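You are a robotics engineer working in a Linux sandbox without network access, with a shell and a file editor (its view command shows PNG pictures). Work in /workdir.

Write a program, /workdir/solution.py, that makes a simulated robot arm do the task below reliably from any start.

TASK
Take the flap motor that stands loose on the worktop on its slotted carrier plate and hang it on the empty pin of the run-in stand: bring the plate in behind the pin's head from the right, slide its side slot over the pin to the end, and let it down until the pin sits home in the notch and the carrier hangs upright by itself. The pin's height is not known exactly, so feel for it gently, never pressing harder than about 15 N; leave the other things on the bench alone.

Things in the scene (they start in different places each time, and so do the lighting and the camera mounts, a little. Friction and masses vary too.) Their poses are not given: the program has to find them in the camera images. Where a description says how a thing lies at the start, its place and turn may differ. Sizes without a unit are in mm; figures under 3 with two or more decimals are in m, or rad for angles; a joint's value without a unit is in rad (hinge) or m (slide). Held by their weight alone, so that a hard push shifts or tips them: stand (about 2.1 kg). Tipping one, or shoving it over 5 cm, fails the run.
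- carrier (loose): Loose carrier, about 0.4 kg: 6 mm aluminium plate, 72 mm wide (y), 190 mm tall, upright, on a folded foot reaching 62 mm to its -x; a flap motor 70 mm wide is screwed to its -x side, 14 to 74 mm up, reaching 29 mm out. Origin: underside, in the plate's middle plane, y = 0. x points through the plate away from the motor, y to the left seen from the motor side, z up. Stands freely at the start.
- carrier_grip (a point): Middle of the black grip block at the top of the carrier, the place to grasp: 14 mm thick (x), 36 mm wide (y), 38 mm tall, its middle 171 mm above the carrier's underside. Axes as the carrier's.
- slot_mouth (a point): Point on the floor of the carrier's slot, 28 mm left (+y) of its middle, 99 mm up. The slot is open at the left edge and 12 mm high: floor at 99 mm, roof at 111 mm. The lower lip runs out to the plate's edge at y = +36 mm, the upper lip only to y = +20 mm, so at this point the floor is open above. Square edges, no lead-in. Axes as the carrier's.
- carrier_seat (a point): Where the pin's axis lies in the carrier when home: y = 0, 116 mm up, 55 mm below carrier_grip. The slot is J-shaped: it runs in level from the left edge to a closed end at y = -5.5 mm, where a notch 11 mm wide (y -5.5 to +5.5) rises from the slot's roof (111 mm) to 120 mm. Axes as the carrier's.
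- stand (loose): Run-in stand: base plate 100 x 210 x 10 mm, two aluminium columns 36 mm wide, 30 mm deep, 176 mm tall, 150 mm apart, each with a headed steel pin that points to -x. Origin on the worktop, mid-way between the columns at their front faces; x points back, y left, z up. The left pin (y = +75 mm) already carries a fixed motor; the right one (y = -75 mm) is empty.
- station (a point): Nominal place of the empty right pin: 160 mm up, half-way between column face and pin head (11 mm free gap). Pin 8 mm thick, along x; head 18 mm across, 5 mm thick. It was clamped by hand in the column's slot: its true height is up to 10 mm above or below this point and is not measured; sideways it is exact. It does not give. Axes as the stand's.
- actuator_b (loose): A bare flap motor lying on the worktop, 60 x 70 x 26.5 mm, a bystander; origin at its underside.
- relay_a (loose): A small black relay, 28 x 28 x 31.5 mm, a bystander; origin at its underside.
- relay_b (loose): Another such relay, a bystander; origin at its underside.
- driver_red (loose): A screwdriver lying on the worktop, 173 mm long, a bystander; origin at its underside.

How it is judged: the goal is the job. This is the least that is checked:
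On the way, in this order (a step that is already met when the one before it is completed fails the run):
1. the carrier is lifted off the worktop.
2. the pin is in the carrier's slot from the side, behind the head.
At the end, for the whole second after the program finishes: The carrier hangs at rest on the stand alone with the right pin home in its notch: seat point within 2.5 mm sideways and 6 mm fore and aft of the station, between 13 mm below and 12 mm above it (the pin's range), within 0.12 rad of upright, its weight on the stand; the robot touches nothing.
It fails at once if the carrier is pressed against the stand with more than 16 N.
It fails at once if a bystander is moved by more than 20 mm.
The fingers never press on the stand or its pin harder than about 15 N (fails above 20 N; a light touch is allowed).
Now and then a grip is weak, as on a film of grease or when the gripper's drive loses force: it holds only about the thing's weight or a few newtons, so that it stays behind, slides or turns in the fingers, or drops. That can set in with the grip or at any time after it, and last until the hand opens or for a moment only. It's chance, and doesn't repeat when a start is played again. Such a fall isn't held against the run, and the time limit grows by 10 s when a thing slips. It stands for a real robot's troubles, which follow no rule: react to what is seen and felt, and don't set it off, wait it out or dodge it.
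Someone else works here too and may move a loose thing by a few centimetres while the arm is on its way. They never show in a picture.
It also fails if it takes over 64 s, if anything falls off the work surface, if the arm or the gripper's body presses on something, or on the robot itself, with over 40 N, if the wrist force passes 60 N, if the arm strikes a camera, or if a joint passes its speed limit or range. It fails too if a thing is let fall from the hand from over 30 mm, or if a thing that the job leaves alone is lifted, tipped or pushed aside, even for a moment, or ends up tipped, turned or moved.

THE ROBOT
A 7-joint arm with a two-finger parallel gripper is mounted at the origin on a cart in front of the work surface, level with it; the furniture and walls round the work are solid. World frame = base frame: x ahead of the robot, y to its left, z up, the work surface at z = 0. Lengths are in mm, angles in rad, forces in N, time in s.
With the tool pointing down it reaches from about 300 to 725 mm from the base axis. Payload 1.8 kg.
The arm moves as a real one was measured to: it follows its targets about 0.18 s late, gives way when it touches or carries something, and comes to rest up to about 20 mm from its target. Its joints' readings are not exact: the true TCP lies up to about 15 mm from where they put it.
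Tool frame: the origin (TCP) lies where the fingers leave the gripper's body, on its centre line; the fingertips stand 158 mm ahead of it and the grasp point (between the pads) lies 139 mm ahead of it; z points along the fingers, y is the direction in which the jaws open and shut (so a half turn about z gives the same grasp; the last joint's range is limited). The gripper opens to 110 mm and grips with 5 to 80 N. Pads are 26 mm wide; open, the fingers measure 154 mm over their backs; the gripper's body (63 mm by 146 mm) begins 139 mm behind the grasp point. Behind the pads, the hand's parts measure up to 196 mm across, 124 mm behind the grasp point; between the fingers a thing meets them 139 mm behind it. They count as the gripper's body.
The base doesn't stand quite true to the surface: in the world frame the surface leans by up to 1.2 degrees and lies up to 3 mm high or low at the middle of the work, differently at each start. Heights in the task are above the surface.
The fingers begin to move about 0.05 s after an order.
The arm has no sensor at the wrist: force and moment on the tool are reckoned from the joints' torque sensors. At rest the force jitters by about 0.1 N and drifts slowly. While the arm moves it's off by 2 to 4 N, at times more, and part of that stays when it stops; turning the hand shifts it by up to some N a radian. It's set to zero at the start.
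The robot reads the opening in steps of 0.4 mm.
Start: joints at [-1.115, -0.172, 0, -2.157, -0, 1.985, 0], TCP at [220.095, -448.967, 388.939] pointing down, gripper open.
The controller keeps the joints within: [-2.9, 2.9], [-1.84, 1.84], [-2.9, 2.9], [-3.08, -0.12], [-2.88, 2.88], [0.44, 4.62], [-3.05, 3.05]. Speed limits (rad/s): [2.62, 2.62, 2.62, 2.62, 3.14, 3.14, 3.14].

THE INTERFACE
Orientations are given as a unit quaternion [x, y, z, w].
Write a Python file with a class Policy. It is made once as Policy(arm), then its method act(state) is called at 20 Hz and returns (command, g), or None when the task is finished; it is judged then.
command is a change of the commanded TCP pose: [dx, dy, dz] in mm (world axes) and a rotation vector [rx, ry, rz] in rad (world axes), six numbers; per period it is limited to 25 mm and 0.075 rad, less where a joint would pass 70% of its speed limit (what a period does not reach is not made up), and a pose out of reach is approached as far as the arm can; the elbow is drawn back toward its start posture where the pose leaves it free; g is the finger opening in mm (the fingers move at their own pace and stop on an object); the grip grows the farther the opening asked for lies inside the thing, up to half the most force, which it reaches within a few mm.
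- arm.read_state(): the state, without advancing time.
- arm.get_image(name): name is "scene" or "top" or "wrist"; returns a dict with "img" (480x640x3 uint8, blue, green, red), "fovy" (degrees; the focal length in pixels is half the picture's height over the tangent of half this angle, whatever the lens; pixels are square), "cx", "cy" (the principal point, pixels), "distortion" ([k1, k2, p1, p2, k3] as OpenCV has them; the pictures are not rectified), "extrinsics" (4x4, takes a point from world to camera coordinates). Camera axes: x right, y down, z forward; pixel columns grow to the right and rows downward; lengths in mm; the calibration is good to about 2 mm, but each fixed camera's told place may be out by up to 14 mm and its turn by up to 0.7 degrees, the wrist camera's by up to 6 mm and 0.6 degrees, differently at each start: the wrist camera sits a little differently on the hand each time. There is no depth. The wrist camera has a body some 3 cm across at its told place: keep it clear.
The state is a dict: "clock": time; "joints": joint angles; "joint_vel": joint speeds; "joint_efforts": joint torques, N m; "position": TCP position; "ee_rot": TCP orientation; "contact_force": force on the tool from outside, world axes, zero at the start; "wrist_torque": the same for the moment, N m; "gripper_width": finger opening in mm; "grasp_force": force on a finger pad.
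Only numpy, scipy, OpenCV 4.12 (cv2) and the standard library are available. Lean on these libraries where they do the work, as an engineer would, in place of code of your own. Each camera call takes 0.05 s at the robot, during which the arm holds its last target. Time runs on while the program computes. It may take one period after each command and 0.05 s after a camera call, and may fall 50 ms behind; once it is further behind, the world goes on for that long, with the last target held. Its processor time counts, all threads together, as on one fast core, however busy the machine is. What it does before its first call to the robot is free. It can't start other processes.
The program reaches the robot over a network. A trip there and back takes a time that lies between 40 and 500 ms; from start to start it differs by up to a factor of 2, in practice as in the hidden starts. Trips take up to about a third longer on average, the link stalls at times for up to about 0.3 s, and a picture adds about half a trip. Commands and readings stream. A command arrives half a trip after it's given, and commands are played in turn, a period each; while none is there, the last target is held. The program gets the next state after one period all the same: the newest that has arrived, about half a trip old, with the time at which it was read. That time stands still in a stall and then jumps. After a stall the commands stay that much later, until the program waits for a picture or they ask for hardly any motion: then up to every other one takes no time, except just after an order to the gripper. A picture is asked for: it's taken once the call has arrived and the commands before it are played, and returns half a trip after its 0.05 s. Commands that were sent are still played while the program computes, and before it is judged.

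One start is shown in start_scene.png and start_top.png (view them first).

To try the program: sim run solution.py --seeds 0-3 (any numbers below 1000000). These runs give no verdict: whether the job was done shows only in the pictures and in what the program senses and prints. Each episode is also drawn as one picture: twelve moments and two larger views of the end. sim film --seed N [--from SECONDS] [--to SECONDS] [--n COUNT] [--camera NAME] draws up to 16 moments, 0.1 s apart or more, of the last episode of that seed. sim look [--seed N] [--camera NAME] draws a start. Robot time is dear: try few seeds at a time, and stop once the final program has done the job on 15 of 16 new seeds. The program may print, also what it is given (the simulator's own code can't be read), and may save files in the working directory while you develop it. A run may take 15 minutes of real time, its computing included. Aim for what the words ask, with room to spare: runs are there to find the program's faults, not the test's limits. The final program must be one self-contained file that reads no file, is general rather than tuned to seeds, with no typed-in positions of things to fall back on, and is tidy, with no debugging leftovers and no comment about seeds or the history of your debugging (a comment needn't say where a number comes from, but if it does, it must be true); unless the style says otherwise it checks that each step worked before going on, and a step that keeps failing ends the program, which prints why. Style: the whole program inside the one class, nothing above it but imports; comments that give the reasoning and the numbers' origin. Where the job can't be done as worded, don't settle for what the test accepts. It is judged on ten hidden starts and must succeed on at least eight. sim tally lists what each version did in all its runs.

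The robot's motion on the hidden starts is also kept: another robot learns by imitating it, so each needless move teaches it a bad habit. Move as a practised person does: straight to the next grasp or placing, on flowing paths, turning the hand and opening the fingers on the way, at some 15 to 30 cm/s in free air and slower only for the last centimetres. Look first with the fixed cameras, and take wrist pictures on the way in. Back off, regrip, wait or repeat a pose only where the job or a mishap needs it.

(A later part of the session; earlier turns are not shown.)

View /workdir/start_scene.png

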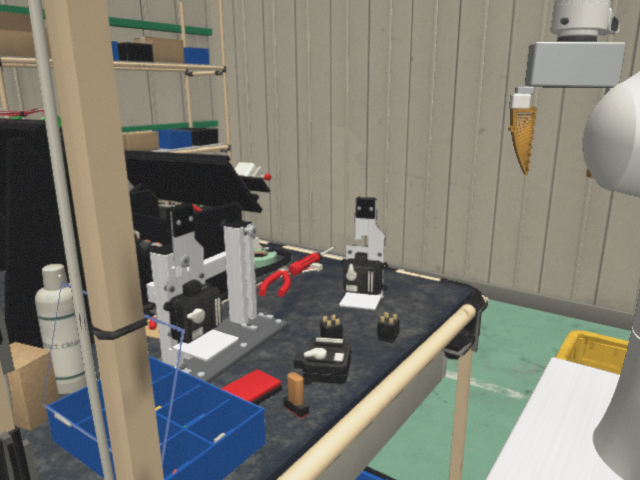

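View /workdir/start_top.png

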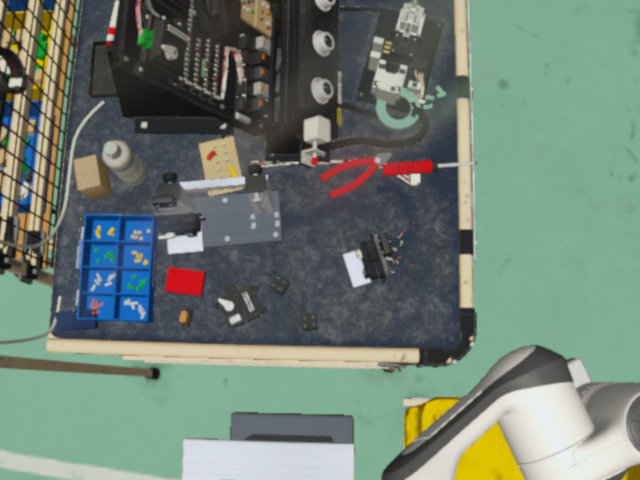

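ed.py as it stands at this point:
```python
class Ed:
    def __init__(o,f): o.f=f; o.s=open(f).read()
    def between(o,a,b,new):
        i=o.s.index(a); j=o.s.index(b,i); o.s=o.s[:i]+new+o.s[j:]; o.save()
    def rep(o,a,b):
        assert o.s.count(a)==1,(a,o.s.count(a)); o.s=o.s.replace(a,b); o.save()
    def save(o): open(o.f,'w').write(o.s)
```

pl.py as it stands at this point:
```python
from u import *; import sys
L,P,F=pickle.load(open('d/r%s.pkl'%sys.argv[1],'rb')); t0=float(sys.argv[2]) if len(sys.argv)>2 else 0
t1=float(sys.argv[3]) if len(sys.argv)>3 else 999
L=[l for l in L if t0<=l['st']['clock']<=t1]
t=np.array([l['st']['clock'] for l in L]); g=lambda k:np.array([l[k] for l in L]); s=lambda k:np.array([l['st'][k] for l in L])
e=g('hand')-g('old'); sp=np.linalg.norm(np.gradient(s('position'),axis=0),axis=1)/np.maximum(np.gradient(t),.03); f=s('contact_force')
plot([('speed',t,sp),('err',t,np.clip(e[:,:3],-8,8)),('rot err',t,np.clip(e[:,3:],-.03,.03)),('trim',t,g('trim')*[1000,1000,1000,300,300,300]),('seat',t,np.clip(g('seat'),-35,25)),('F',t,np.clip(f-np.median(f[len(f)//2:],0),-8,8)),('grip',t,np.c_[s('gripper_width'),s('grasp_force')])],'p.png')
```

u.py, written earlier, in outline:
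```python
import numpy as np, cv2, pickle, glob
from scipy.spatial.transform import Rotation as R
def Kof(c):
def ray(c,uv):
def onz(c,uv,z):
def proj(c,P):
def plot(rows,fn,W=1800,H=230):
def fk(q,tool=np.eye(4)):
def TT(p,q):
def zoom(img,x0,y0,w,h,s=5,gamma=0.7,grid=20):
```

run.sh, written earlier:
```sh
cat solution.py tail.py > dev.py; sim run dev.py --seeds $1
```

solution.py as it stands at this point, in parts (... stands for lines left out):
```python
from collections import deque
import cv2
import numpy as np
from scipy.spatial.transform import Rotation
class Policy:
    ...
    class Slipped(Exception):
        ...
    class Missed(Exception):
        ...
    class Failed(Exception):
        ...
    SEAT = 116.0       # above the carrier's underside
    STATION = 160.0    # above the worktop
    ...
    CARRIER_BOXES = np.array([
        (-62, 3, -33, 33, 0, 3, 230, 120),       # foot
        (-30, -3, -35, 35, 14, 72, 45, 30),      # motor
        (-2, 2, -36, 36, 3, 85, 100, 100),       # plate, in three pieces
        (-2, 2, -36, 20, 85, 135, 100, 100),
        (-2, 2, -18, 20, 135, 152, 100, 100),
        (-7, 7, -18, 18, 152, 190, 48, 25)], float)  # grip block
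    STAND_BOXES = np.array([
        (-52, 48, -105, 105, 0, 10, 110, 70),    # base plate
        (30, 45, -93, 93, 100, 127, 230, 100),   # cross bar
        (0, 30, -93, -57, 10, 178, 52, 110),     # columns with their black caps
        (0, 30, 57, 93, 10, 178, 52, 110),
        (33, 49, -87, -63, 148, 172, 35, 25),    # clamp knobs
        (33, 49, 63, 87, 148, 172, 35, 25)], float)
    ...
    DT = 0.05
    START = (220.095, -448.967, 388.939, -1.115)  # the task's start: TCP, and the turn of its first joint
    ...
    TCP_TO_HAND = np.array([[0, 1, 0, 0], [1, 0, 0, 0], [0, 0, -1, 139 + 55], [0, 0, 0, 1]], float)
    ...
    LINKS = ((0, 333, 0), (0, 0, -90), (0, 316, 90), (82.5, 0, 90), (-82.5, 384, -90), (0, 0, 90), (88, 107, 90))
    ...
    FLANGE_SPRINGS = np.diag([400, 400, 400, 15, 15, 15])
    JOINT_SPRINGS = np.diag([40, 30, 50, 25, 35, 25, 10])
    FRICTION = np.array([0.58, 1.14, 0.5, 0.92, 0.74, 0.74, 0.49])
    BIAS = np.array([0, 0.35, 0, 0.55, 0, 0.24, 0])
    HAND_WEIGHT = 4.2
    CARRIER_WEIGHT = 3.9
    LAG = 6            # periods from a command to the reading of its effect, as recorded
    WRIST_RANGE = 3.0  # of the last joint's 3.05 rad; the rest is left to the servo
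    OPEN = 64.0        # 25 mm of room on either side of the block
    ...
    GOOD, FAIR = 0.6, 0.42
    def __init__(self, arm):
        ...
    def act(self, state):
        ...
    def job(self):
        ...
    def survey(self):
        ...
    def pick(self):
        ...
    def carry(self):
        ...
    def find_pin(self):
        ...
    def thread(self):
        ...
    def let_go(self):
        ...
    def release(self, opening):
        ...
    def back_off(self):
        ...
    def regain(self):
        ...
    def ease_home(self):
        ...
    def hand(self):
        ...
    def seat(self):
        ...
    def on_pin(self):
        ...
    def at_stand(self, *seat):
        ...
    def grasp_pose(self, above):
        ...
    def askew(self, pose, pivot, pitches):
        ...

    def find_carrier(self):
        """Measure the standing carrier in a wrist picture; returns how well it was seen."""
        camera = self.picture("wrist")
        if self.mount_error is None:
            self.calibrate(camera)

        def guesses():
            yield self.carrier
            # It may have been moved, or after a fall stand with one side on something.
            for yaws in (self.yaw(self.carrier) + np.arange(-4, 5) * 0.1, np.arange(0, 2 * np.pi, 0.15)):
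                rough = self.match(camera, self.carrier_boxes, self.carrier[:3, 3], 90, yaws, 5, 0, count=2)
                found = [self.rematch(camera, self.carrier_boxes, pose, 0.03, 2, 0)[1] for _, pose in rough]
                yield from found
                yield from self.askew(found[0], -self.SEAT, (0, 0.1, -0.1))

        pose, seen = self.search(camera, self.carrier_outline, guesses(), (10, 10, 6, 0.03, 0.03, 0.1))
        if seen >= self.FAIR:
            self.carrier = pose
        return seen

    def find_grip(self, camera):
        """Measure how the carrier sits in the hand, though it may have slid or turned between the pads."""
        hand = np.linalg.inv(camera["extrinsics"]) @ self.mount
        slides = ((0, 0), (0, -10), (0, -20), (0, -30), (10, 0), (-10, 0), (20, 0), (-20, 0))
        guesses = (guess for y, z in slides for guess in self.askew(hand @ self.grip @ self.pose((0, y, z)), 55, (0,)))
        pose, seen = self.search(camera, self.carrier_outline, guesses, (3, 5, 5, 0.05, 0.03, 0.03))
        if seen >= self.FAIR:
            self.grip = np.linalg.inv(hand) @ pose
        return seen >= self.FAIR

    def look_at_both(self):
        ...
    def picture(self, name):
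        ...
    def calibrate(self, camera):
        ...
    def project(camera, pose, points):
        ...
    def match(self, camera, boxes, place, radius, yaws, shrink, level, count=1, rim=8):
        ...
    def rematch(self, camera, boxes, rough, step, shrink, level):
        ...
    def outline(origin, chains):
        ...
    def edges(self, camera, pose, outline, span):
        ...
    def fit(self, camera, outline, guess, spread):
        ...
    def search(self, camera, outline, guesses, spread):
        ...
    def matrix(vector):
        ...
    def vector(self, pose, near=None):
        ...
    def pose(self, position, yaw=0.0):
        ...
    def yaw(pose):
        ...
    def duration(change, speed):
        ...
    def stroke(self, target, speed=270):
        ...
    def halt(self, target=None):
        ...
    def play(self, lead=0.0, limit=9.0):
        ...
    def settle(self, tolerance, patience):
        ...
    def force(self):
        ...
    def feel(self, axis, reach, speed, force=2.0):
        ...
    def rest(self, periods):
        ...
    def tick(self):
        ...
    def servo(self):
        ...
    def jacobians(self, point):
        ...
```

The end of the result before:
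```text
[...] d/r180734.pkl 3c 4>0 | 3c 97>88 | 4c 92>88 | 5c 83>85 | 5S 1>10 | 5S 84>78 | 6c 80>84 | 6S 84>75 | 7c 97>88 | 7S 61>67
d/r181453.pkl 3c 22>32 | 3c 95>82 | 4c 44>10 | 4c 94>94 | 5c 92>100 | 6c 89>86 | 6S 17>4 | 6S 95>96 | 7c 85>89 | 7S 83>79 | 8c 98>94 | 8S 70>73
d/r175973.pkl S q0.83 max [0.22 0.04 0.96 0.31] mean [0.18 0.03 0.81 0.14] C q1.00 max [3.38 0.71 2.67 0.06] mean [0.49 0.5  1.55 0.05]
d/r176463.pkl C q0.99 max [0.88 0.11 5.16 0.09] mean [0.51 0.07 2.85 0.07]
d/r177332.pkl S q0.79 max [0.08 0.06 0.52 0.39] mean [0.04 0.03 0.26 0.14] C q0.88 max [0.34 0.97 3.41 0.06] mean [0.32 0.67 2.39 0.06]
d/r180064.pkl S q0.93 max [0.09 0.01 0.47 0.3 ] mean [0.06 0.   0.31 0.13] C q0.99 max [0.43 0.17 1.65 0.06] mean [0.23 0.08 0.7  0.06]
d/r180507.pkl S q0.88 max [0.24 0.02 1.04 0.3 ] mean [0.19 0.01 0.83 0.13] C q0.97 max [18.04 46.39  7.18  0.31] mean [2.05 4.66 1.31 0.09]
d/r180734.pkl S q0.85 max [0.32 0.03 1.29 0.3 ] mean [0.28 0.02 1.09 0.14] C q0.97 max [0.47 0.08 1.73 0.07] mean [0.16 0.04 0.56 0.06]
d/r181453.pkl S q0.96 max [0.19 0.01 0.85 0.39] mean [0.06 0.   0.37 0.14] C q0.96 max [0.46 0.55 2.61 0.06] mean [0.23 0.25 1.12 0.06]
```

```bash
cd /workdir; cat > dbg.py <<'E'
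exec(open('stress.py').read().split('def one')[0])
rg=np.random.default_rng(1)
for f in sorted(glob.glob('d/r*.pkl')):
  L,P,F=pickle.load(open(f,'rb')); FF=[x for x in F if not x[1]]; i=FF[0][0]; _,_,T,q,E=max([x for x in FF if x[0]==i],key=lambda x:x[3]); p.arm.c=dict(P[i][1],extrinsics=E); c=p.picture('wrist')
  for k in range(25):
    a=rg.uniform(0,7); d=rg.uniform(30,60); G=p.pose(T[:3,3]+[d*np.cos(a),d*np.sin(a),rg.uniform(-8,8)],p.yaw(T)+rg.uniform(-1,1)*.4); p.carrier=G; t=time.process_time(); s=p.find_carrier(); t=time.process_time()-t
    if s<.6 or t>.15 or abs(p.carrier-T).max()>6:
        print(f,'%.2f %.2f'%(s,t),p.vector(np.linalg.inv(T)@G,0),p.vector(np.linalg.inv(T)@p.carrier,0))
        for sc,X in p.match(c,p.carrier_boxes,G[:3,3],90,p.yaw(G)+np.arange(-4,5)*.1,5,0,count=2):
            s2,Y=p.rematch(c,p.carrier_boxes,X,.03,2,0); print('   %.2f'%sc,p.vector(np.linalg.inv(T)@X,0),'%.2f'%s2,p.vector(np.linalg.inv(T)@Y,0))
E
OMP_NUM_THREADS=1 python3 dbg.py
```

```text
d/r175973.pkl 1.00 0.21 [-26.06  33.8    5.38   0.02  -0.02  -0.07] [ 0.15  0.66  2.54 -0.   -0.   -0.  ]
   0.77 [  3.18 -11.99   5.08   0.02  -0.02  -0.17] 0.79 [-4.64 -4.24  5.08  0.02 -0.02 -0.08]
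   0.71 [-87.02  -7.69   3.48   0.02  -0.02   0.13] 0.25 [-80.66 -24.27   3.29   0.02  -0.02   0.04]
d/r175973.pkl 1.00 0.22 [-16.1  -50.84   0.58   0.02  -0.02   0.33] [ 0.14  0.55  2.02 -0.   -0.   -0.  ]
   0.77 [-2.43 -3.16  1.71  0.02 -0.02 -0.07] 0.81 [-4.31 -4.72  1.64  0.02 -0.02 -0.07]
   0.62 [-93.54  -7.52  -0.08   0.02  -0.02   0.13] 0.19 [-80.34 -24.76  -0.15   0.02  -0.02   0.04]
d/r175973.pkl 1.00 0.21 [  2.4  -57.61   4.22   0.02  -0.02   0.31] [ 0.16  0.65  2.51 -0.   -0.   -0.  ]
   0.81 [-4.74  1.02  5.16  0.02 -0.02  0.01] 0.81 [-3.57 -4.31  5.09  0.02 -0.02 -0.08]
   0.66 [-2.1  26.47  5.68  0.02 -0.02  0.01] 0.69 [-1.98 11.11  5.4   0.02 -0.02  0.01]
d/r175973.pkl 1.00 0.23 [-35.2   17.98   2.73   0.02  -0.02  -0.26] [ 0.14  0.58  2.19 -0.   -0.   -0.  ]
   0.74 [  0.15 -11.41   2.86   0.02  -0.02  -0.16] 0.79 [-4.26 -3.99  2.91  0.02 -0.02 -0.07]
   0.63 [-86.39 -11.87   1.23   0.02  -0.02   0.04] 0.37 [-85.18 -28.01   0.96   0.02  -0.02  -0.05]
d/r180507.pkl 0.32 0.27 [-51.39   6.07   4.31   0.    -0.01  -0.18] [-51.39   6.07   4.31   0.    -0.01  -0.18]
   0.57 [  0.19 -20.3    4.79   0.    -0.01  -0.28] 0.69 [-6.62 -7.91  4.77  0.   -0.01 -0.19]
   0.47 [ -4.5  -42.8    4.63   0.    -0.01  -0.38] 0.54 [-13.05 -26.56   4.61   0.    -0.01  -0.29]
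d/r180734.pkl 0.29 0.26 [-29.93  51.42   2.37  -0.01  -0.02   0.26] [-29.93  51.42   2.37  -0.01  -0.02   0.26]
   0.44 [ 18.92 -41.83   4.7   -0.01  -0.02   0.16] 0.10 [  5.14 -27.02   4.21  -0.01  -0.02   0.13]
   0.43 [-39.11 117.21   1.24  -0.01  -0.02   0.36] 0.06 [-31.55 102.63   1.6   -0.01  -0.02   0.27]
d/r181453.pkl 0.82 0.22 [-54.21  -6.69   6.69   0.01  -0.    -0.27] [ 0.31  0.59  2.55 -0.   -0.   -0.  ]
   0.47 [  4.51 -24.98   6.62   0.01  -0.    -0.07] 0.70 [-4.83 -7.32  6.82  0.01 -0.   -0.13]
   0.38 [ 3.93 -2.48  6.91  0.01 -0.   -0.27] 0.72 [-3.82 -6.59  6.83  0.01 -0.   -0.18]
```

```bash
cd /workdir; python3 - <<'E'
from ed import Ed
e=Ed('solution.py')
e.between('''        def guesses():
            yield self.carrier''',"    def find_grip",'''        matches = []

        def guesses():
            yield self.carrier
            # It may have been moved, or after a fall stand with one side on something. Only foot and motor
            # look the same from wherever that is, so the first sketch has nothing taller.
            for yaws in (self.yaw(self.carrier) + np.arange(-4, 5) * 0.12, np.arange(0, 2 * np.pi, 0.15)):
                for _, rough in self.match(camera, self.carrier_boxes[:2], self.carrier[:3, 3], 90, yaws, 4, 0, count=3):
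                    matches.append(self.rematch(camera, self.carrier_boxes, rough, 0.04, 2, 0))
                    yield from (matches[-1][1] @ self.pose((0, 0, 0), turn) for turn in (0, 0.08, -0.08))
                yield from self.askew(max(matches, key=lambda match: match[0])[1], -self.SEAT, (0, 0.1, -0.1))

        pose, seen = self.search(camera, self.carrier_outline, guesses(), (10, 10, 6, 0.03, 0.03, 0.1))
        if seen < self.FAIR:  # perhaps half behind a finger: good enough for another look from over it
            score, pose = max(matches, key=lambda match: match[0])
            if score < 0.5:
                raise self.Failed("the wrist camera sees no upright carrier")
        self.carrier = pose
        return seen

''')
e=Ed('dbg.py'); e.rep("s=p.find_carrier();","s=safe();"); e.rep("rg=np.random.default_rng(1)","rg=np.random.default_rng(1)\ndef safe():\n    try: return p.find_carrier()\n    except p.Failed: return -1")
E
OMP_NUM_THREADS=1 python3 dbg.py | grep ^d; sh run.sh 1; sh run.sh 7-11
```

```text
seed 1: ran (17.2 s, 0.46 s of it while the program computed)
  peaks (forces smoothed over 0.04 s; joint_speed as a share of its limit): {'wrist_N': 8.65, 'joint_speed': 0.36}
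  printed:
    tag 176463
     0.41 survey stand [547.2  28.5 160. ] 0.12 carrier [ 480.6 -206.6  116. ] -1.68
     2.63 mount [-3.4  4.4 -0.6]
     2.63 carrier 0.76 [ 3. 76.] 2 moved [ 12.  -30.5  -0.5] 0.01 in hand [ 32.9  12.3 -73.3  -2.4  -1.6   1.7] cpu 0.06
     4.00 carrier 0.88 [88.] 1 moved [0.4 1.5 0.8] 0.00 in hand [-0.8  1.   0.1  0.6 -0.2  0.1] cpu 0.01
     6.64 both [ 9.  0.  2.  0. 69. 85.] stand moved [ 16.4 -29.5  -3.3  -1.2   1.7   1.6] grip [-0.3  1.  -0.9  0.4  0.8  0.6] seat [-69.7 -49.3  11.2]
     7.92 both [91. 85.] stand moved [-0.2  0.  -1.  -0.4  0.2 -0.5] grip [-0.4  0.6 -2.9  0.4  1.   0.7] seat [ -1.7 -65.3  -6.5]
    10.88 feel (0, 0, 1) True from [ -0.2 -31.9  -2.2] to [ -0.6 -31.2  10.8] dF [ 2.2  0.5 -3.2]
    13.42 feel (0, 1, 0) True from [  0.7 -12.1   8. ] to [-0.2  2.7  8.6] dF [-0.1 -2.4  2.1]
    14.67 feel (0, 0, -1) True from [-0.2  2.7  8.6] to [ 1.5  0.9 -2.5] dF [-1.4  4.2  3. ]
    The carrier hangs on the pin.
    15.88 end [ 2.1 -0.8 -1.2 -0.1 -1.7 -0.2] [85. 88.]
seed 1 drawn, picture: /workdir/pics/film_36_1.png
1 run
seed 7: ran (21.28 s, 0.23 s of it while the program computed)
  peaks (forces smoothed over 0.04 s; joint_speed as a share of its limit): {'wrist_N': 9.07, 'joint_speed': 0.43}
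  printed:
    tag 172033
     0.44 survey stand [545.1  18.3 160. ] -0.09 carrier [ 517.8 -268.4  116. ] -2.80
     2.66 mount [-0.8  3.1 -0.6]
     2.66 carrier 0.94 [17. 94.] 2 moved [ -4.6 -12.5   0.4] 0.00 in hand [ 11.3  13.1 -72.5  -0.6   0.9  -0.4] cpu 0.05
     3.98 carrier 1.00 [100.] 1 moved [ 0.5  1.9 -1. ] 0.00 in hand [-0.9 -1.6 -2.1  0.4  0.4  0.5] cpu 0.01
    Slipped: the grip has given way
     4.64 grip True 1 1.00 [ 0.1 -3.4 -3.5 -0.3  0.5  0.8] seat [  -5.5 -299.8  -40.7]
     5.29 feel (0, 0, -1) True from [  -5.1 -300.6  -29.9] to [  -5.1 -300.6  -29.8] dF [-0.5 -0.8  2.8]
     5.71 carrier 1.00 [100.] 1 moved [-0.4  1.2 -1. ] 0.00 in hand [  0.7  -4.8 -17.   -1.2   0.2   0.8] cpu 0.01
     6.62 carrier 0.94 [94.] 1 moved [0.1 0.1 0.4] 0.00 in hand [-1.4  1.8 -2.5  0.4  0.4 -0.1] cpu 0.01
    10.04 both [16.  2.  2. 14. 81. 93.] stand moved [  8.4 -12.6   1.7  -0.1  -1.5   0.7] grip [ 0.1  1.4 -2.   0.2  0.3  0.7] seat [-60.4 -66.5  10.5]
    11.09 both [83. 93.] stand moved [-0.3  0.  -0.2 -0.1  0.1  0.1] grip [ 0.   1.3 -2.3  0.3  0.4  0.8] seat [ -4.7 -65.2  -4.8]
    14.55 feel (0, 0, 1) True from [ -0.  -31.   -2.7] to [  1.  -30.6  11.5] dF [-1.1 -2.3 -2.7]
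    17.01 feel (0, 1, 0) True from [ -0.3 -15.4   8.4] to [-1.   2.7  8.7] dF [ 0.5 -2.4 -1.3]
    18.30 feel (0, 0, -1) True from [-1.   2.7  8.7] to [ 3.3  1.8 -1.4] dF [-1.7  1.6  4.6]
    The carrier hangs on the pin.
    19.94 end [ 3.9 -0.5 -1.3 -0.8 -1.  -0.3] [93. 94.]
seed 8: ran (20.4 s, 0.24 s of it while the program computed)
  peaks (forces smoothed over 0.04 s; joint_speed as a share of its limit): {'wrist_N': 9.54, 'joint_speed': 0.43}; upsets: ['carrier was moved 16 mm at 4.0 s']
  printed:
    tag 182856
     0.56 survey stand [543.5  15.9 160. ] 0.06 carrier [ 516.4 -136.   116. ] -2.48
     3.18 mount [-0.8  3.5 -0.6]
     3.18 carrier 0.94 [94.] 1 moved [-0.4 -1.9  0.6] -0.01 in hand [  6.2   3.  -72.6   0.3  -1.7  -1.2] cpu 0.01
     4.49 carrier 0.94 [ 4. 94.] 2 moved [ 9.4 15.2 -1.2] 0.00 in hand [-17.5  -7.5  -0.6   0.5   0.6   0.4] cpu 0.05
     5.46 carrier 1.00 [100.] 1 moved [ 0.1 -0.2  1. ] -0.00 in hand [ 1.4  2.4 -3.8 -0.4  0.1 -0.4] cpu 0.01
     8.84 both [11.  5. 11. 10. 88. 93.] stand moved [ 9.7 -3.3 -2.9 -1.6  0.1  1.7] grip [-0.1  0.7 -4.1 -0.4  0.1  0. ] seat [-62.3 -77.2  14.3]
     9.97 both [85. 93.] stand moved [ 0.2  0.7 -0.3 -0.1  0.  -0.2] grip [-0.1  0.6 -4.5 -0.3  0.1 -0. ] seat [ -2.5 -65.1  -5.3]
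    13.80 feel (0, 0, 1) True from [  0.9 -28.3  -2.2] to [  0.  -30.5  22.8] dF [ 0.3 -0.2 -2.5]
    16.08 feel (0, 1, 0) True from [  0.1 -16.3  19.5] to [ 0.6  1.8 21.1] dF [ 0.6 -2.  -0.3]
    17.34 feel (0, 0, -1) True from [ 0.6  1.8 21.1] to [-0.8 -0.2  9.8] dF [-1.8  2.1  3.9]
    The carrier hangs on the pin.
    19.05 end [ 1.5 -1.9 10.4  0.3 -2.2 -0.2] [93. 94.]
seed 9: ran (19.51 s, 0.56 s of it while the program computed)
  peaks (forces smoothed over 0.04 s; joint_speed as a share of its limit): {'wrist_N': 9.43, 'joint_speed': 0.53}; upsets: ['carrier was moved 22 mm at 5.0 s']
  printed:
    tag 177005
     0.47 survey stand [587.7 -27.  160. ] 0.09 carrier [ 549.5 -191.6  116. ] 1.14
     4.11 mount [ 3.   1.7 -8.1]
     4.11 carrier 0.76 [ 6. 76.] 2 moved [-13.1 -12.3  -4.1] 0.09 in hand [-17.5   3.1 -76.4  -0.6   3.   15.8] cpu 0.05
     5.43 carrier 0.76 [ 0.  8.  6. 18. 18. 76.] 34 moved [-18.7  -9.4  -1. ] 0.00 in hand [-18.4  10.6  -1.8  -0.5   0.   15.5] cpu 0.29
     6.66 carrier 0.65 [65.] 1 moved [-0.1 -0.  -0.7] 0.00 in hand [ 2.5 -0.2 -5.8 -0.  -0.4 18.9] cpu 0.01
     8.83 both [ 0.  1.  0.  4. 82. 80.] stand moved [ -8.5 -16.1  -9.9  -1.6   1.2  -1.6] grip [ 0.3 -1.1 -5.8  0.1  0.4  3.5] seat [-41.9 -66.3  19. ]
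     9.81 both [89. 87.] stand moved [ 0.1  0.6 -0.5 -0.1  0.1  0.3] grip [ 0.3 -1.  -5.5  0.1  0.4  3.6] seat [ -4.  -63.2  -4.1]
    13.16 feel (0, 0, 1) True from [  1.9 -29.4  -1.9] to [ -0.  -28.6  19.9] dF [ 0.4 -1.5 -2.8]
    15.52 feel (0, 1, 0) True from [  1.1 -13.2  16.3] to [-0.5  2.  18.1] dF [-0.3 -2.2  1.5]
    16.77 feel (0, 0, -1) True from [-0.5  2.  18.1] to [0.8 1.5 6.6] dF [-2.1  0.6  3.1]
    The carrier hangs on the pin.
    18.17 end [ 1.1 -0.3  6.9 -0.5 -2.5 -0.2] [87. 82.]
seed 10: ran (19.34 s, 0.28 s of it while the program computed)
  peaks (forces smoothed over 0.04 s; joint_speed as a share of its limit): {'wrist_N': 9.58, 'joint_speed': 0.44}
  printed:
    tag 185390
     0.53 survey stand [ 509.1 -110.5  160. ] -0.03 carrier [ 480.4 -260.6  116. ] 2.60
     2.65 mount [-3.6  4.4  4.1]
     2.65 carrier 0.76 [17. 76.] 2 moved [  2.2 -19.3   1.4] -0.02 in hand [-11.2  20.3 -71.1   1.2   0.2  -3.4] cpu 0.05
     4.11 carrier 0.94 [94.] 1 moved [ 0.2  2.2 -0.1] 0.01 in hand [ 1.  -2.8 -0.  -0.1  0.5  1.4] cpu 0.01
     8.46 both [ 2.  0.  2. 11. 86. 92.] stand moved [  4.6 -18.   -0.7  -0.7   2.   -1.2] grip [ 0.1 -3.7  0.8 -0.2  0.9  0.9] seat [-56.3 -60.   12.8]
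     9.49 both [100.  92.] stand moved [-0.1  0.1 -0.1 -0.1  0.1  0.1] grip [ 0.1 -3.8  0.4 -0.1  1.   0.9] seat [ -4.2 -64.6  -5. ]
    12.66 feel (0, 0, 1) True from [  1.  -32.4  -1.6] to [ -0.1 -30.   18.7] dF [ 1.6 -1.5 -2.4]
    15.41 feel (0, 1, 0) True from [  0.2 -14.5  16.3] to [-0.2  2.7 16.8] dF [-0.6 -2.2 -2.7]
    16.55 feel (0, 0, -1) True from [-0.2  2.7 16.8] to [1.1 0.8 5.6] dF [0.5 2.6 3.8]
    The carrier hangs on the pin.
    17.99 end [ 1.6 -0.7  5.1 -0.8 -1.9 -0.2] [92. 94.]
seed 11: ran (17.91 s, 0.3 s of it while the program computed)
  peaks (forces smoothed over 0.04 s; joint_speed as a share of its limit): {'wrist_N': 7.64, 'joint_speed': 0.46}
  printed:
    tag 173647
     0.48 survey stand [498.3 -48.7 160. ] -0.12 carrier [ 483.6 -187.1  116. ] 0.80
     4.07 mount [3.1 5.9 4.1]
     4.07 carrier 1.00 [  7. 100.] 2 moved [18.4 -9.9 -2.2] 0.04 in hand [  3.3 -19.7 -74.   -3.1   0.7   4.6] cpu 0.05
     5.42 carrier 0.94 [94.] 1 moved [-0.3  1.9  0.2] 0.00 in hand [ 1.7  0.4  0.2 -0.5 -0.4 -0.1] cpu 0.01
     7.61 both [ 6. 17.  2. 15. 76. 93.] stand moved [22.2 -7.5 -4.5 -1.7 -2.  -3.5] grip [ 0.1  0.4  0.7 -0.5 -0.4  0. ] seat [-69.1 -74.4  19.6]
     8.86 both [73. 87.] stand moved [ 0.1  1.2 -1.4 -0.2  0.3  0.6] grip [ 0.1  0.4  0.6 -0.5 -0.4  0. ] seat [ -2.9 -66.9  -3.5]
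    11.26 feel (0, 0, 1) True from [  1.8 -31.3  -1.8] to [ -0.9 -29.3   9. ] dF [ 2.3 -2.  -4.1]
    14.01 feel (0, 1, 0) True from [  0.4 -11.3   6.5] to [-0.1  2.9  6.7] dF [-1.1 -1.9 -2.8]
    15.06 feel (0, 0, -1) True from [-0.1  2.9  6.7] to [ 0.3  1.2 -4.1] dF [-0.8  2.1  7.3]
    The carrier hangs on the pin.
    16.57 end [ 2.2 -0.4 -4.2 -0.3 -1.7 -0.4] [87. 94.]
seed 7 drawn, picture: /workdir/pics/film_41_7.png
seed 8 drawn, picture: /workdir/pics/film_41_8.png
seed 9 drawn, picture: /workdir/pics/film_41_9.png
seed 10 drawn, picture: /workdir/pics/film_41_10.png
seed 11 drawn, picture: /workdir/pics/film_41_11.png
5 run
```

```bash
cd /workdir; python3 pl.py 172033; cp p.png a.png; python3 pl.py 185390 7
```

View /workdir/a.png

View /workdir/p.png

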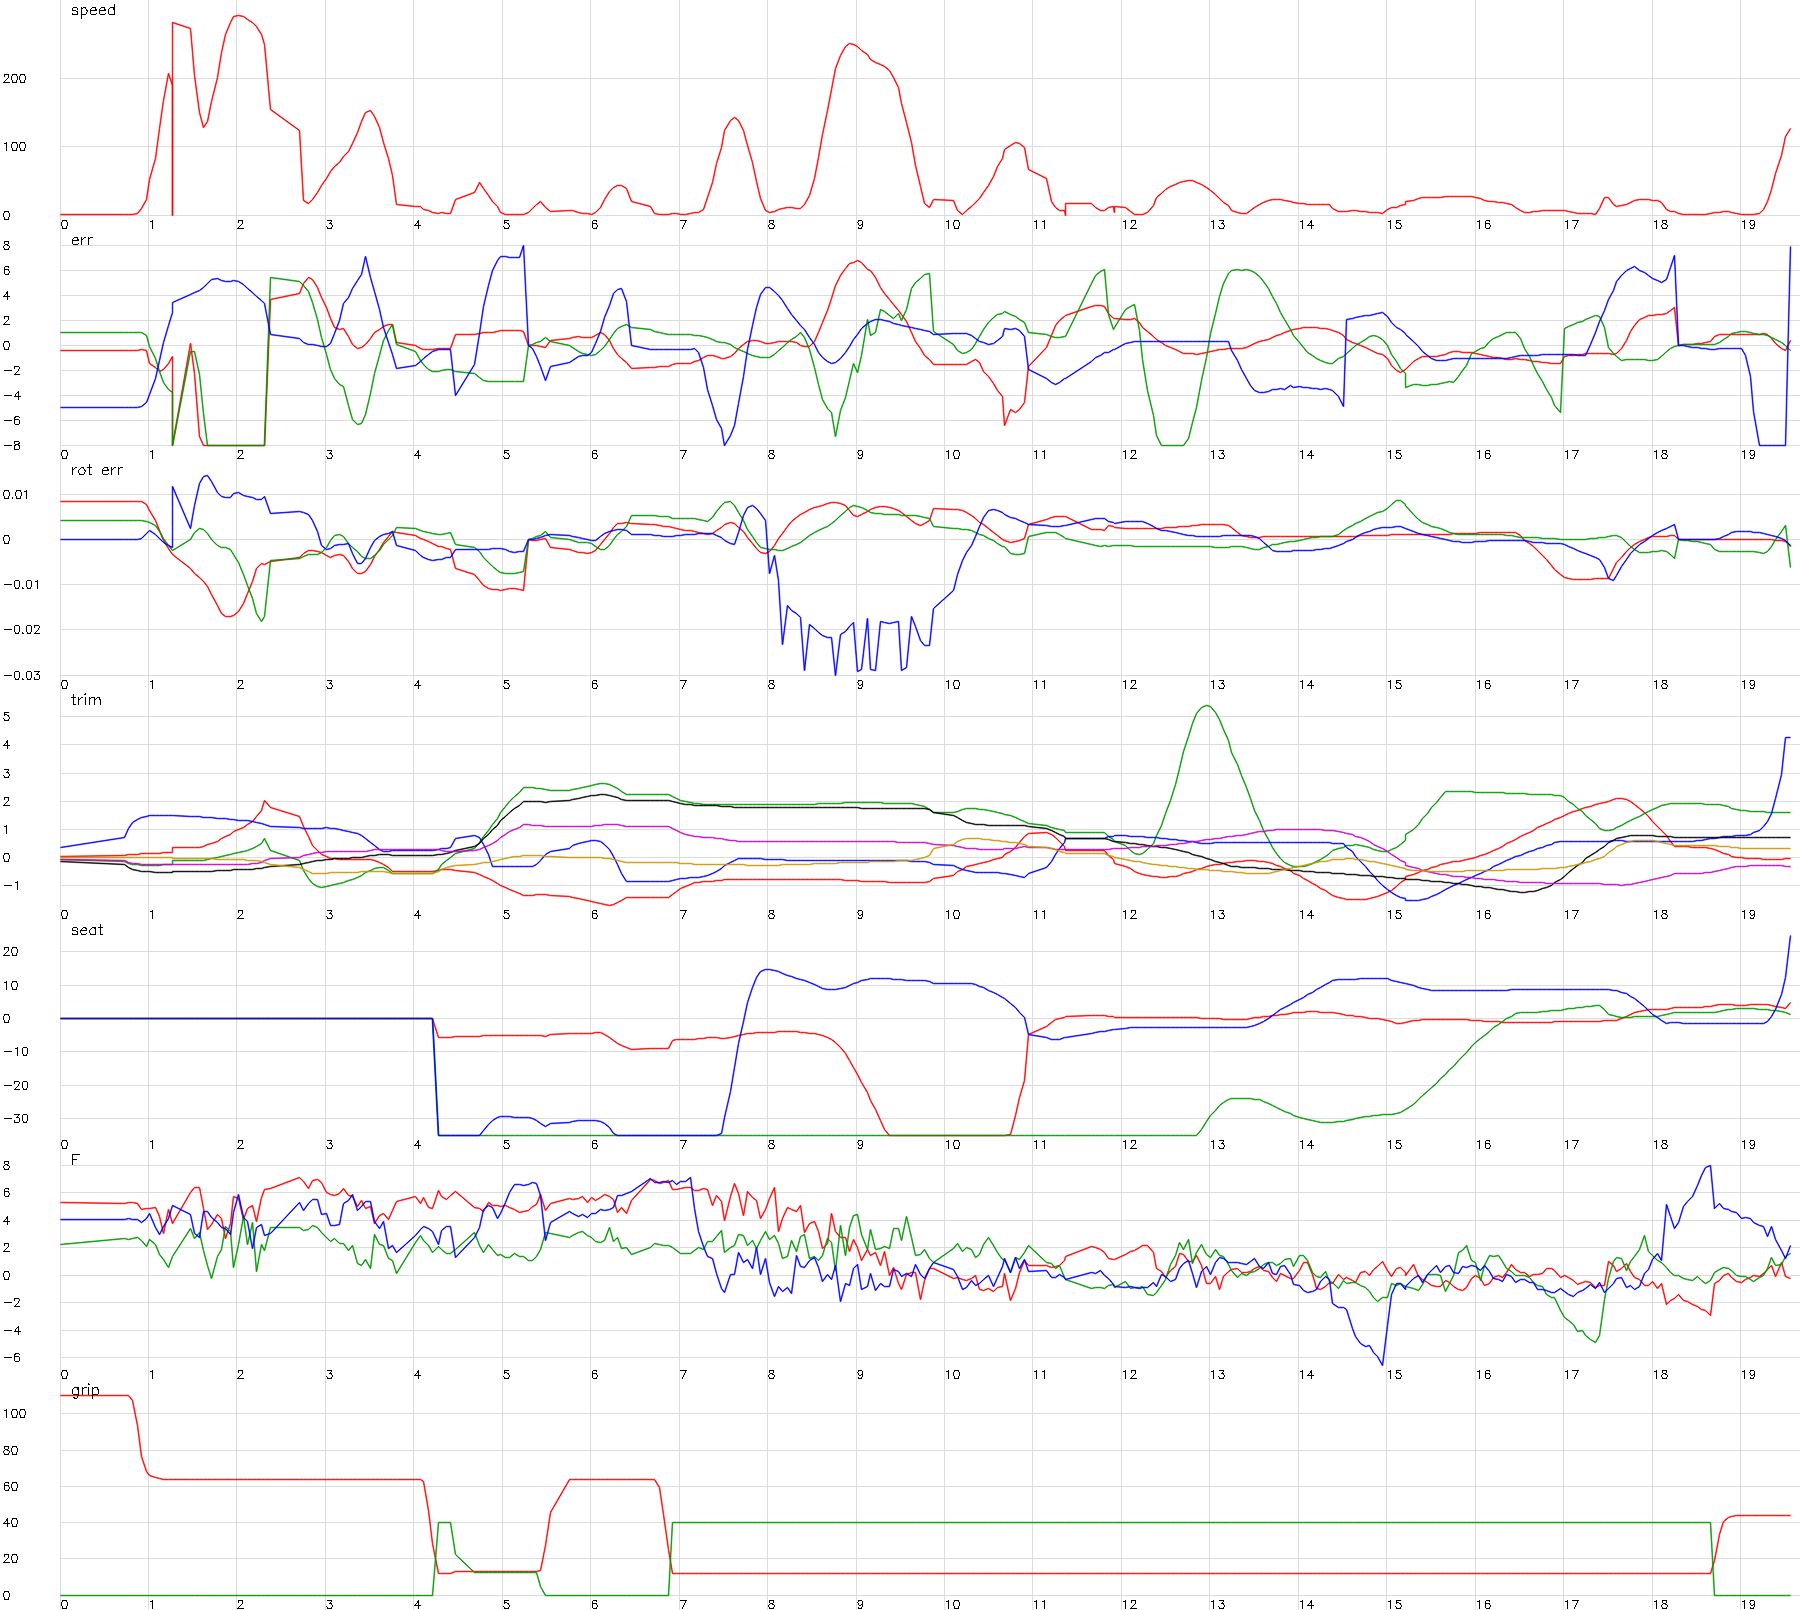

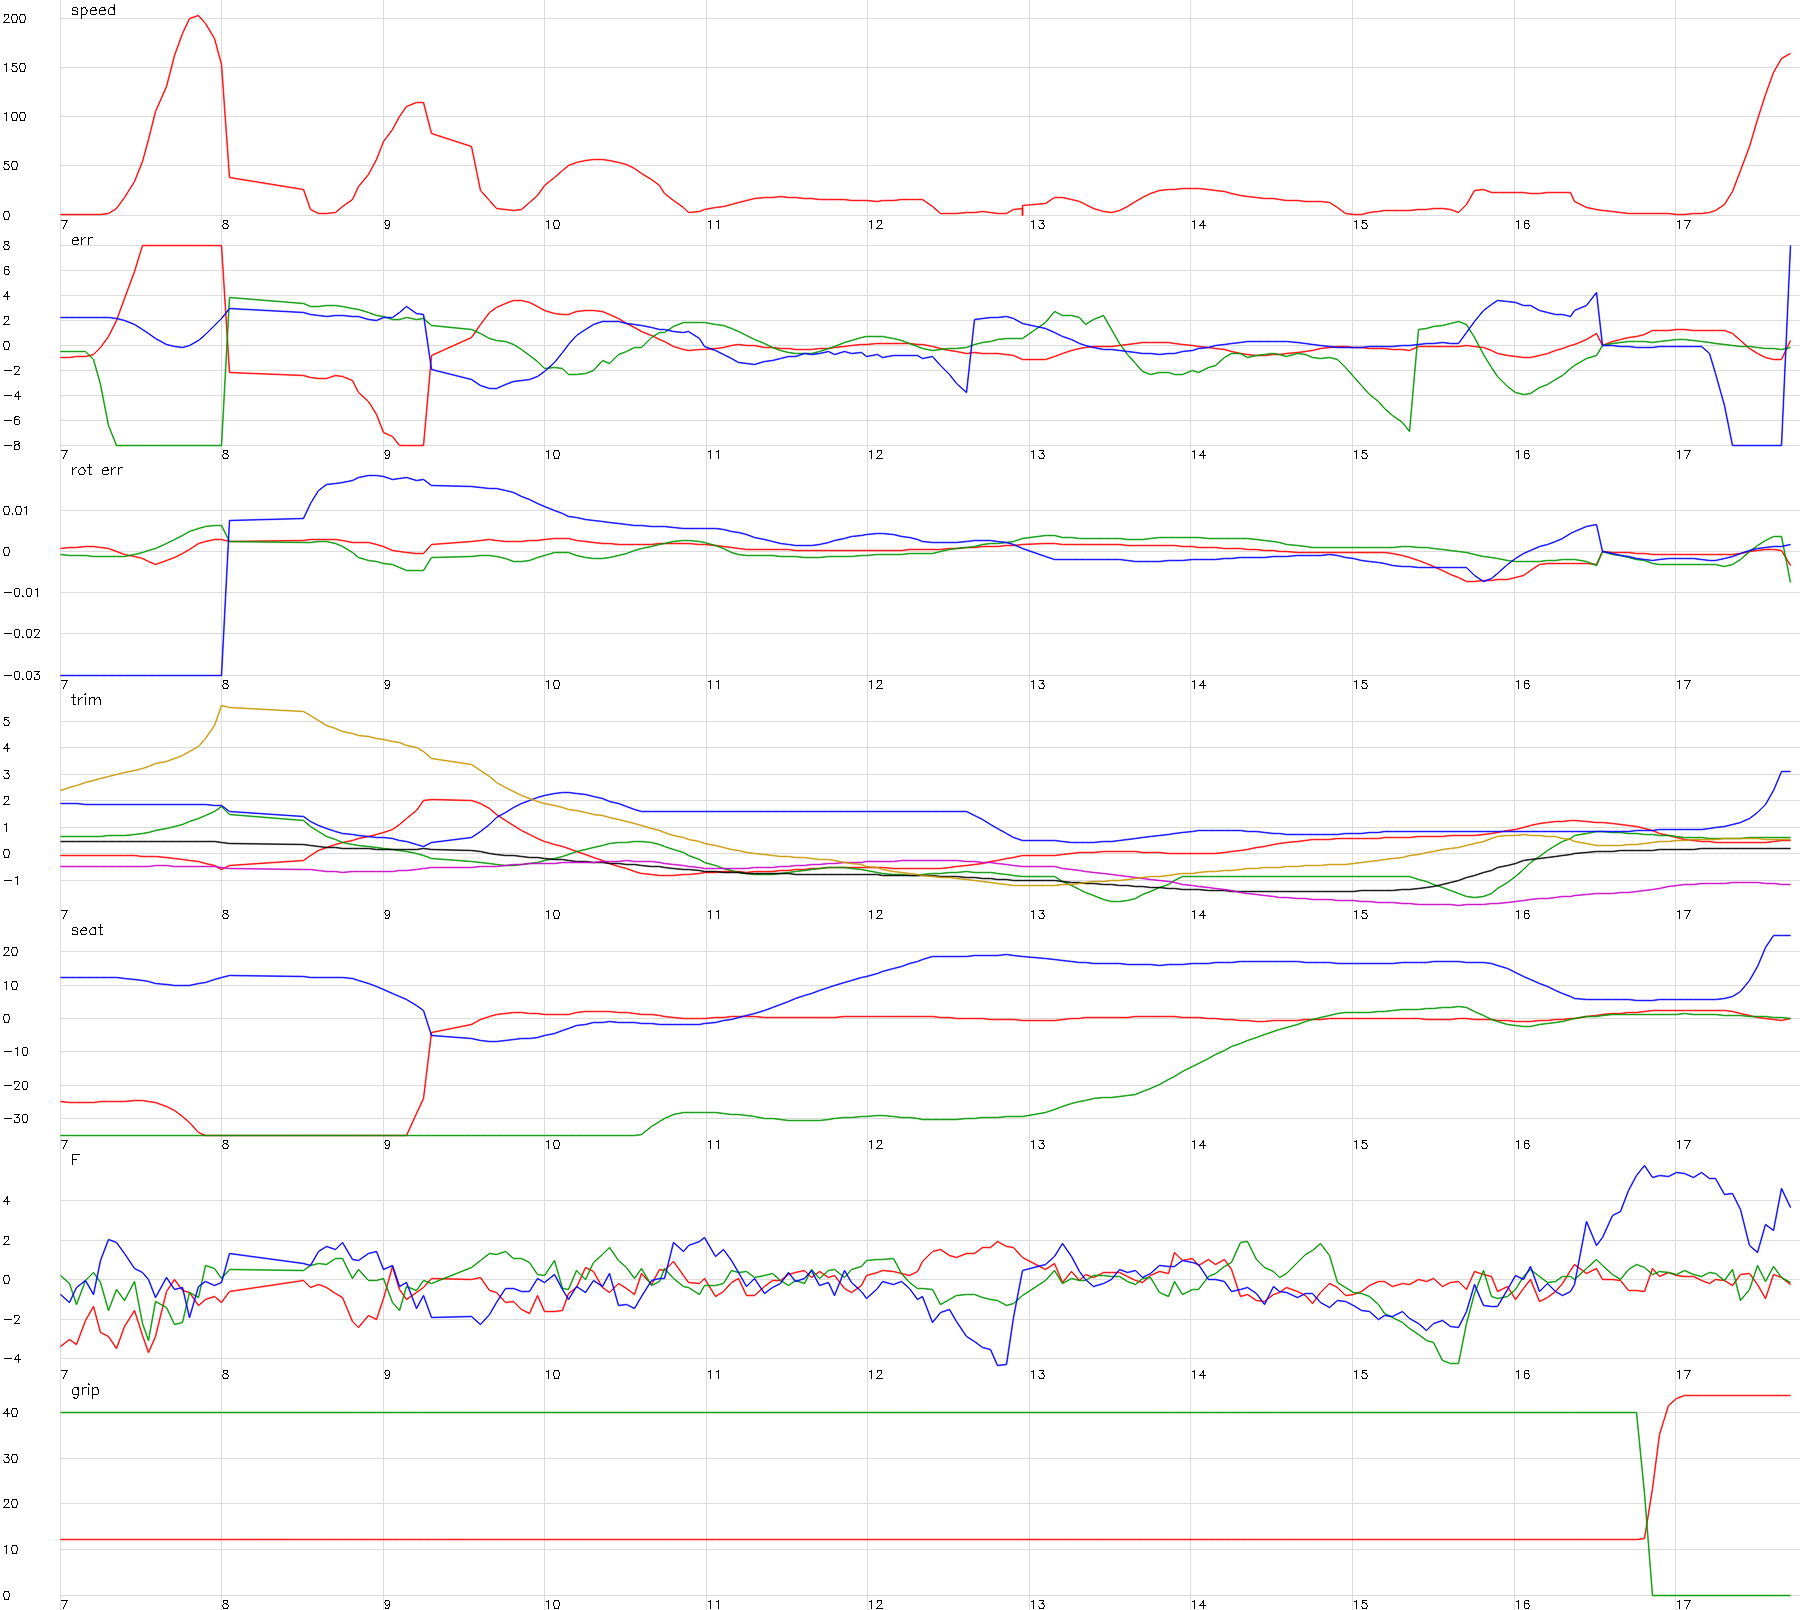

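```bash
cd /workdir; python3 -c "
from u import *
np.set_printoptions(suppress=True,precision=2,linewidth=200)
for f in ('172033','185390','176463'):
    L,P,F=pickle.load(open('d/r%s.pkl'%f,'rb')); t=np.array([l['st']['clock'] for l in L]); d=np.round(np.diff(t)*120).astype(int); C=np.array([l['cmd'][:3,3] for l in L]); z=np.abs(np.diff(C,axis=0)).sum(1)==0
    print(f,[round(p[2]['clock'],2) for p in P]); print(' '.join(('[%.1f]'%t[i] if i%20==0 else '')+str(x)+('z' if z[i] else '') for i,x in enumerate(d)))
"
```

```text
172033 [0.12, 0.28, 0.44, 2.66, 3.98, 4.64, 5.71, 6.62, 10.04, 11.09, 19.94]
[0.0]87 6 6 6 6 6 5 7 6 6 6 6 0 0 0 24 6 6 6 5 [1.7]6 7 6 6 6 5 6 7 6 6 6 6 5 7 40 6 6 6 6 6 [3.0]6 6 6 6 5 7 6 6 6 5 7 6 6 6 6 6 6z 25z 7z 4z [4.1]7z 6z 7 4 7 6 7 26 6 6 6 6 6 5 6 6 6 7 6 6 [5.3]6 6 5 7 6 26 4 8 6 6 6 5 7 6 6 6 6 5 7 6z [6.5]26z 6z 6z 6z 6z 6 5 6 7 6 6 5 7 5 7 6 6 5 7 6 [7.6]6 6 6 6 6 6 6 5 7 6 5 7 6 6 6 5 7 6 6 6 [8.6]6 6 5 7 6 6 6 5 6 7 5 6 7 6 6 6 6 5 6 7 [9.6]6 6 6 6 6 27 5 7 6 6 6 6 5 7 6 6 6 4 8 6 [10.8]6 6 6 25 6 6 5 7 1 0z 0z 0z 0z 35z 6z 6z 6z 6 6 2 [11.9]0z 15 6 6 7 4 7 7 5 6 6 6 7 6 5 7 6 5 7 6 [13.0]6 6 6 6 6 4 8 6 6 6 6 6 6 6 6 5 6 5 8 5 [13.9]7 6 6 6 6 5 7 5 5 8 6 5 7 5 6 7 5 6 5 7 [14.9]7 6 6 5 7 1 10 7 6 6 6 6 6 6 6 5 7 6 5 7 [16.0]6 6 5 7 6 6 6 6 6 6 6 6 6 6 6 6 6 6 5 7 [17.0]6 6 6 6 6 5 7 6 6 6 6 6 5 7 6 6 5 7 6 6 [18.0]6 6 6 6 6 5 6 7 5 7 6 6 6 6 6 6 6 6 5 6 [18.9]7 6 6 5 7 6 5 6 6 7 6 6z
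185390 [0.14, 0.33, 0.53, 2.65, 4.11, 8.46, 9.49, 17.99]
[0.0]97 6 4 2 0 18 6 5 7 6 6 6 4 7 6 3 9 7 6 6 [1.8]6 5 5 8 5 6 7 6 5 6 7 5 49 6 6 6 6 6 6 5 [3.1]7 5 6 6 7 5 6 7 6 6 5 7 5 7 4 8z 30z 6z 5z 7z [4.3]6z 4z 7 7 6 5 7 6 5 6 0 0 0 0 31 6 6 5 6 6 [5.3]6 7 4 8 4 0 0 19 7 5 7 4 8 5 7 5 6 7 5 7 [6.3]5 7 6 5 6 6 6 6 7 6 6 6 4 7 7 5 7 6 5 6 [7.3]6 6 7 6 5 5 8 6 6 5 7 5 7 5 6 55 5 6 6 7 [8.7]5 7 5 7 6 5 7 5 5 8 5 6 30 6 7 5 7 6 6 6 [9.9]6 5 7 6 5 6 6 6 7 5 7 6 6 5 7 6 4 7 7 4 [10.9]8 4 8 6 6 5 6 6 7 6 6 6 5 7 5 6 7 4 8 5 [11.9]7 4 8 4 8 6 6 6 4 7 6 7 5 7 6 6 6 5 7 5 [12.9]7 0z 0z 17z 7z 6 6 6 5 6 7 6 6 6 6 5 6 7 6 5 [13.9]6 7 5 7 5 7 5 7 5 7 6 6 5 5 8 6 5 6 7 6 [14.9]6 6 6 6 6 5 6 7 5 7 6 5 7 6 6 6 6 6 6 5 [15.9]7 6 6 5 7 6 6 5 6 3 9 7 5 7 6 6 6 6 6 5 [16.9]7 6 6 6 6 6 5 6 6 6 7 6 6 6 6 6z
176463 [0.11, 0.27, 0.41, 2.63, 4.0, 6.64, 7.92, 15.88]
[0.0]90 6 6 5 6 7 6 5 6 7 5 6 7 5 7 2 9 6 6 7 [1.7]5 7 4 8 5 5 7 7 5 6 6 6 7 5 5 36 6 6 5 7 [2.9]6 6 7 4 8 6 6 6 6 5 7 5 7 6 5 5 8 6z 24z 7z [4.1]6z 5z 6z 7 6 5 6 6 6 6 6 6 7 5 7 4 7 6 6 7 [5.1]5 6 6 7 5 6 7 5 6 6 6 6 6 6 7 5 7 5 6 6 [6.1]7 6 6 5 6 6 6 7 37 6 6 7 5 6 6 7 4 7 7 5 [7.4]6 7 5 6 5 8 5 6 26 6 5 7 6 6 5 6 7 5 6 7 [8.5]5 6 7 6 5 7 6 5 6 7 6 5 6 5 8 5 6 6 6 6 [9.5]7 5 7 5 6 7 6 5 6 6 6 7 6 6 5 6 7 5 7 5 [10.5]7 5 7 5 6 6 7 5 6 6 6 7 5 7 6 6 4 7 6 6 [11.5]7 5 6 6 5 8 5 7 5 6 7 5 7 5 6 6 7 5 5 7 [12.5]7 5 7 6 6 4 8 5 7 5 7 5 6 6 6 7 6 5 6 7 [13.5]6 5 6 6 5 7 7 6 6 6 5 6 6 6 7 5 6 7 6 5 [14.5]6 6 6 6 7 6 6 5 6 7 5 7 5 6 6 6 6 6 7 5 [15.5]2 10 6z
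```

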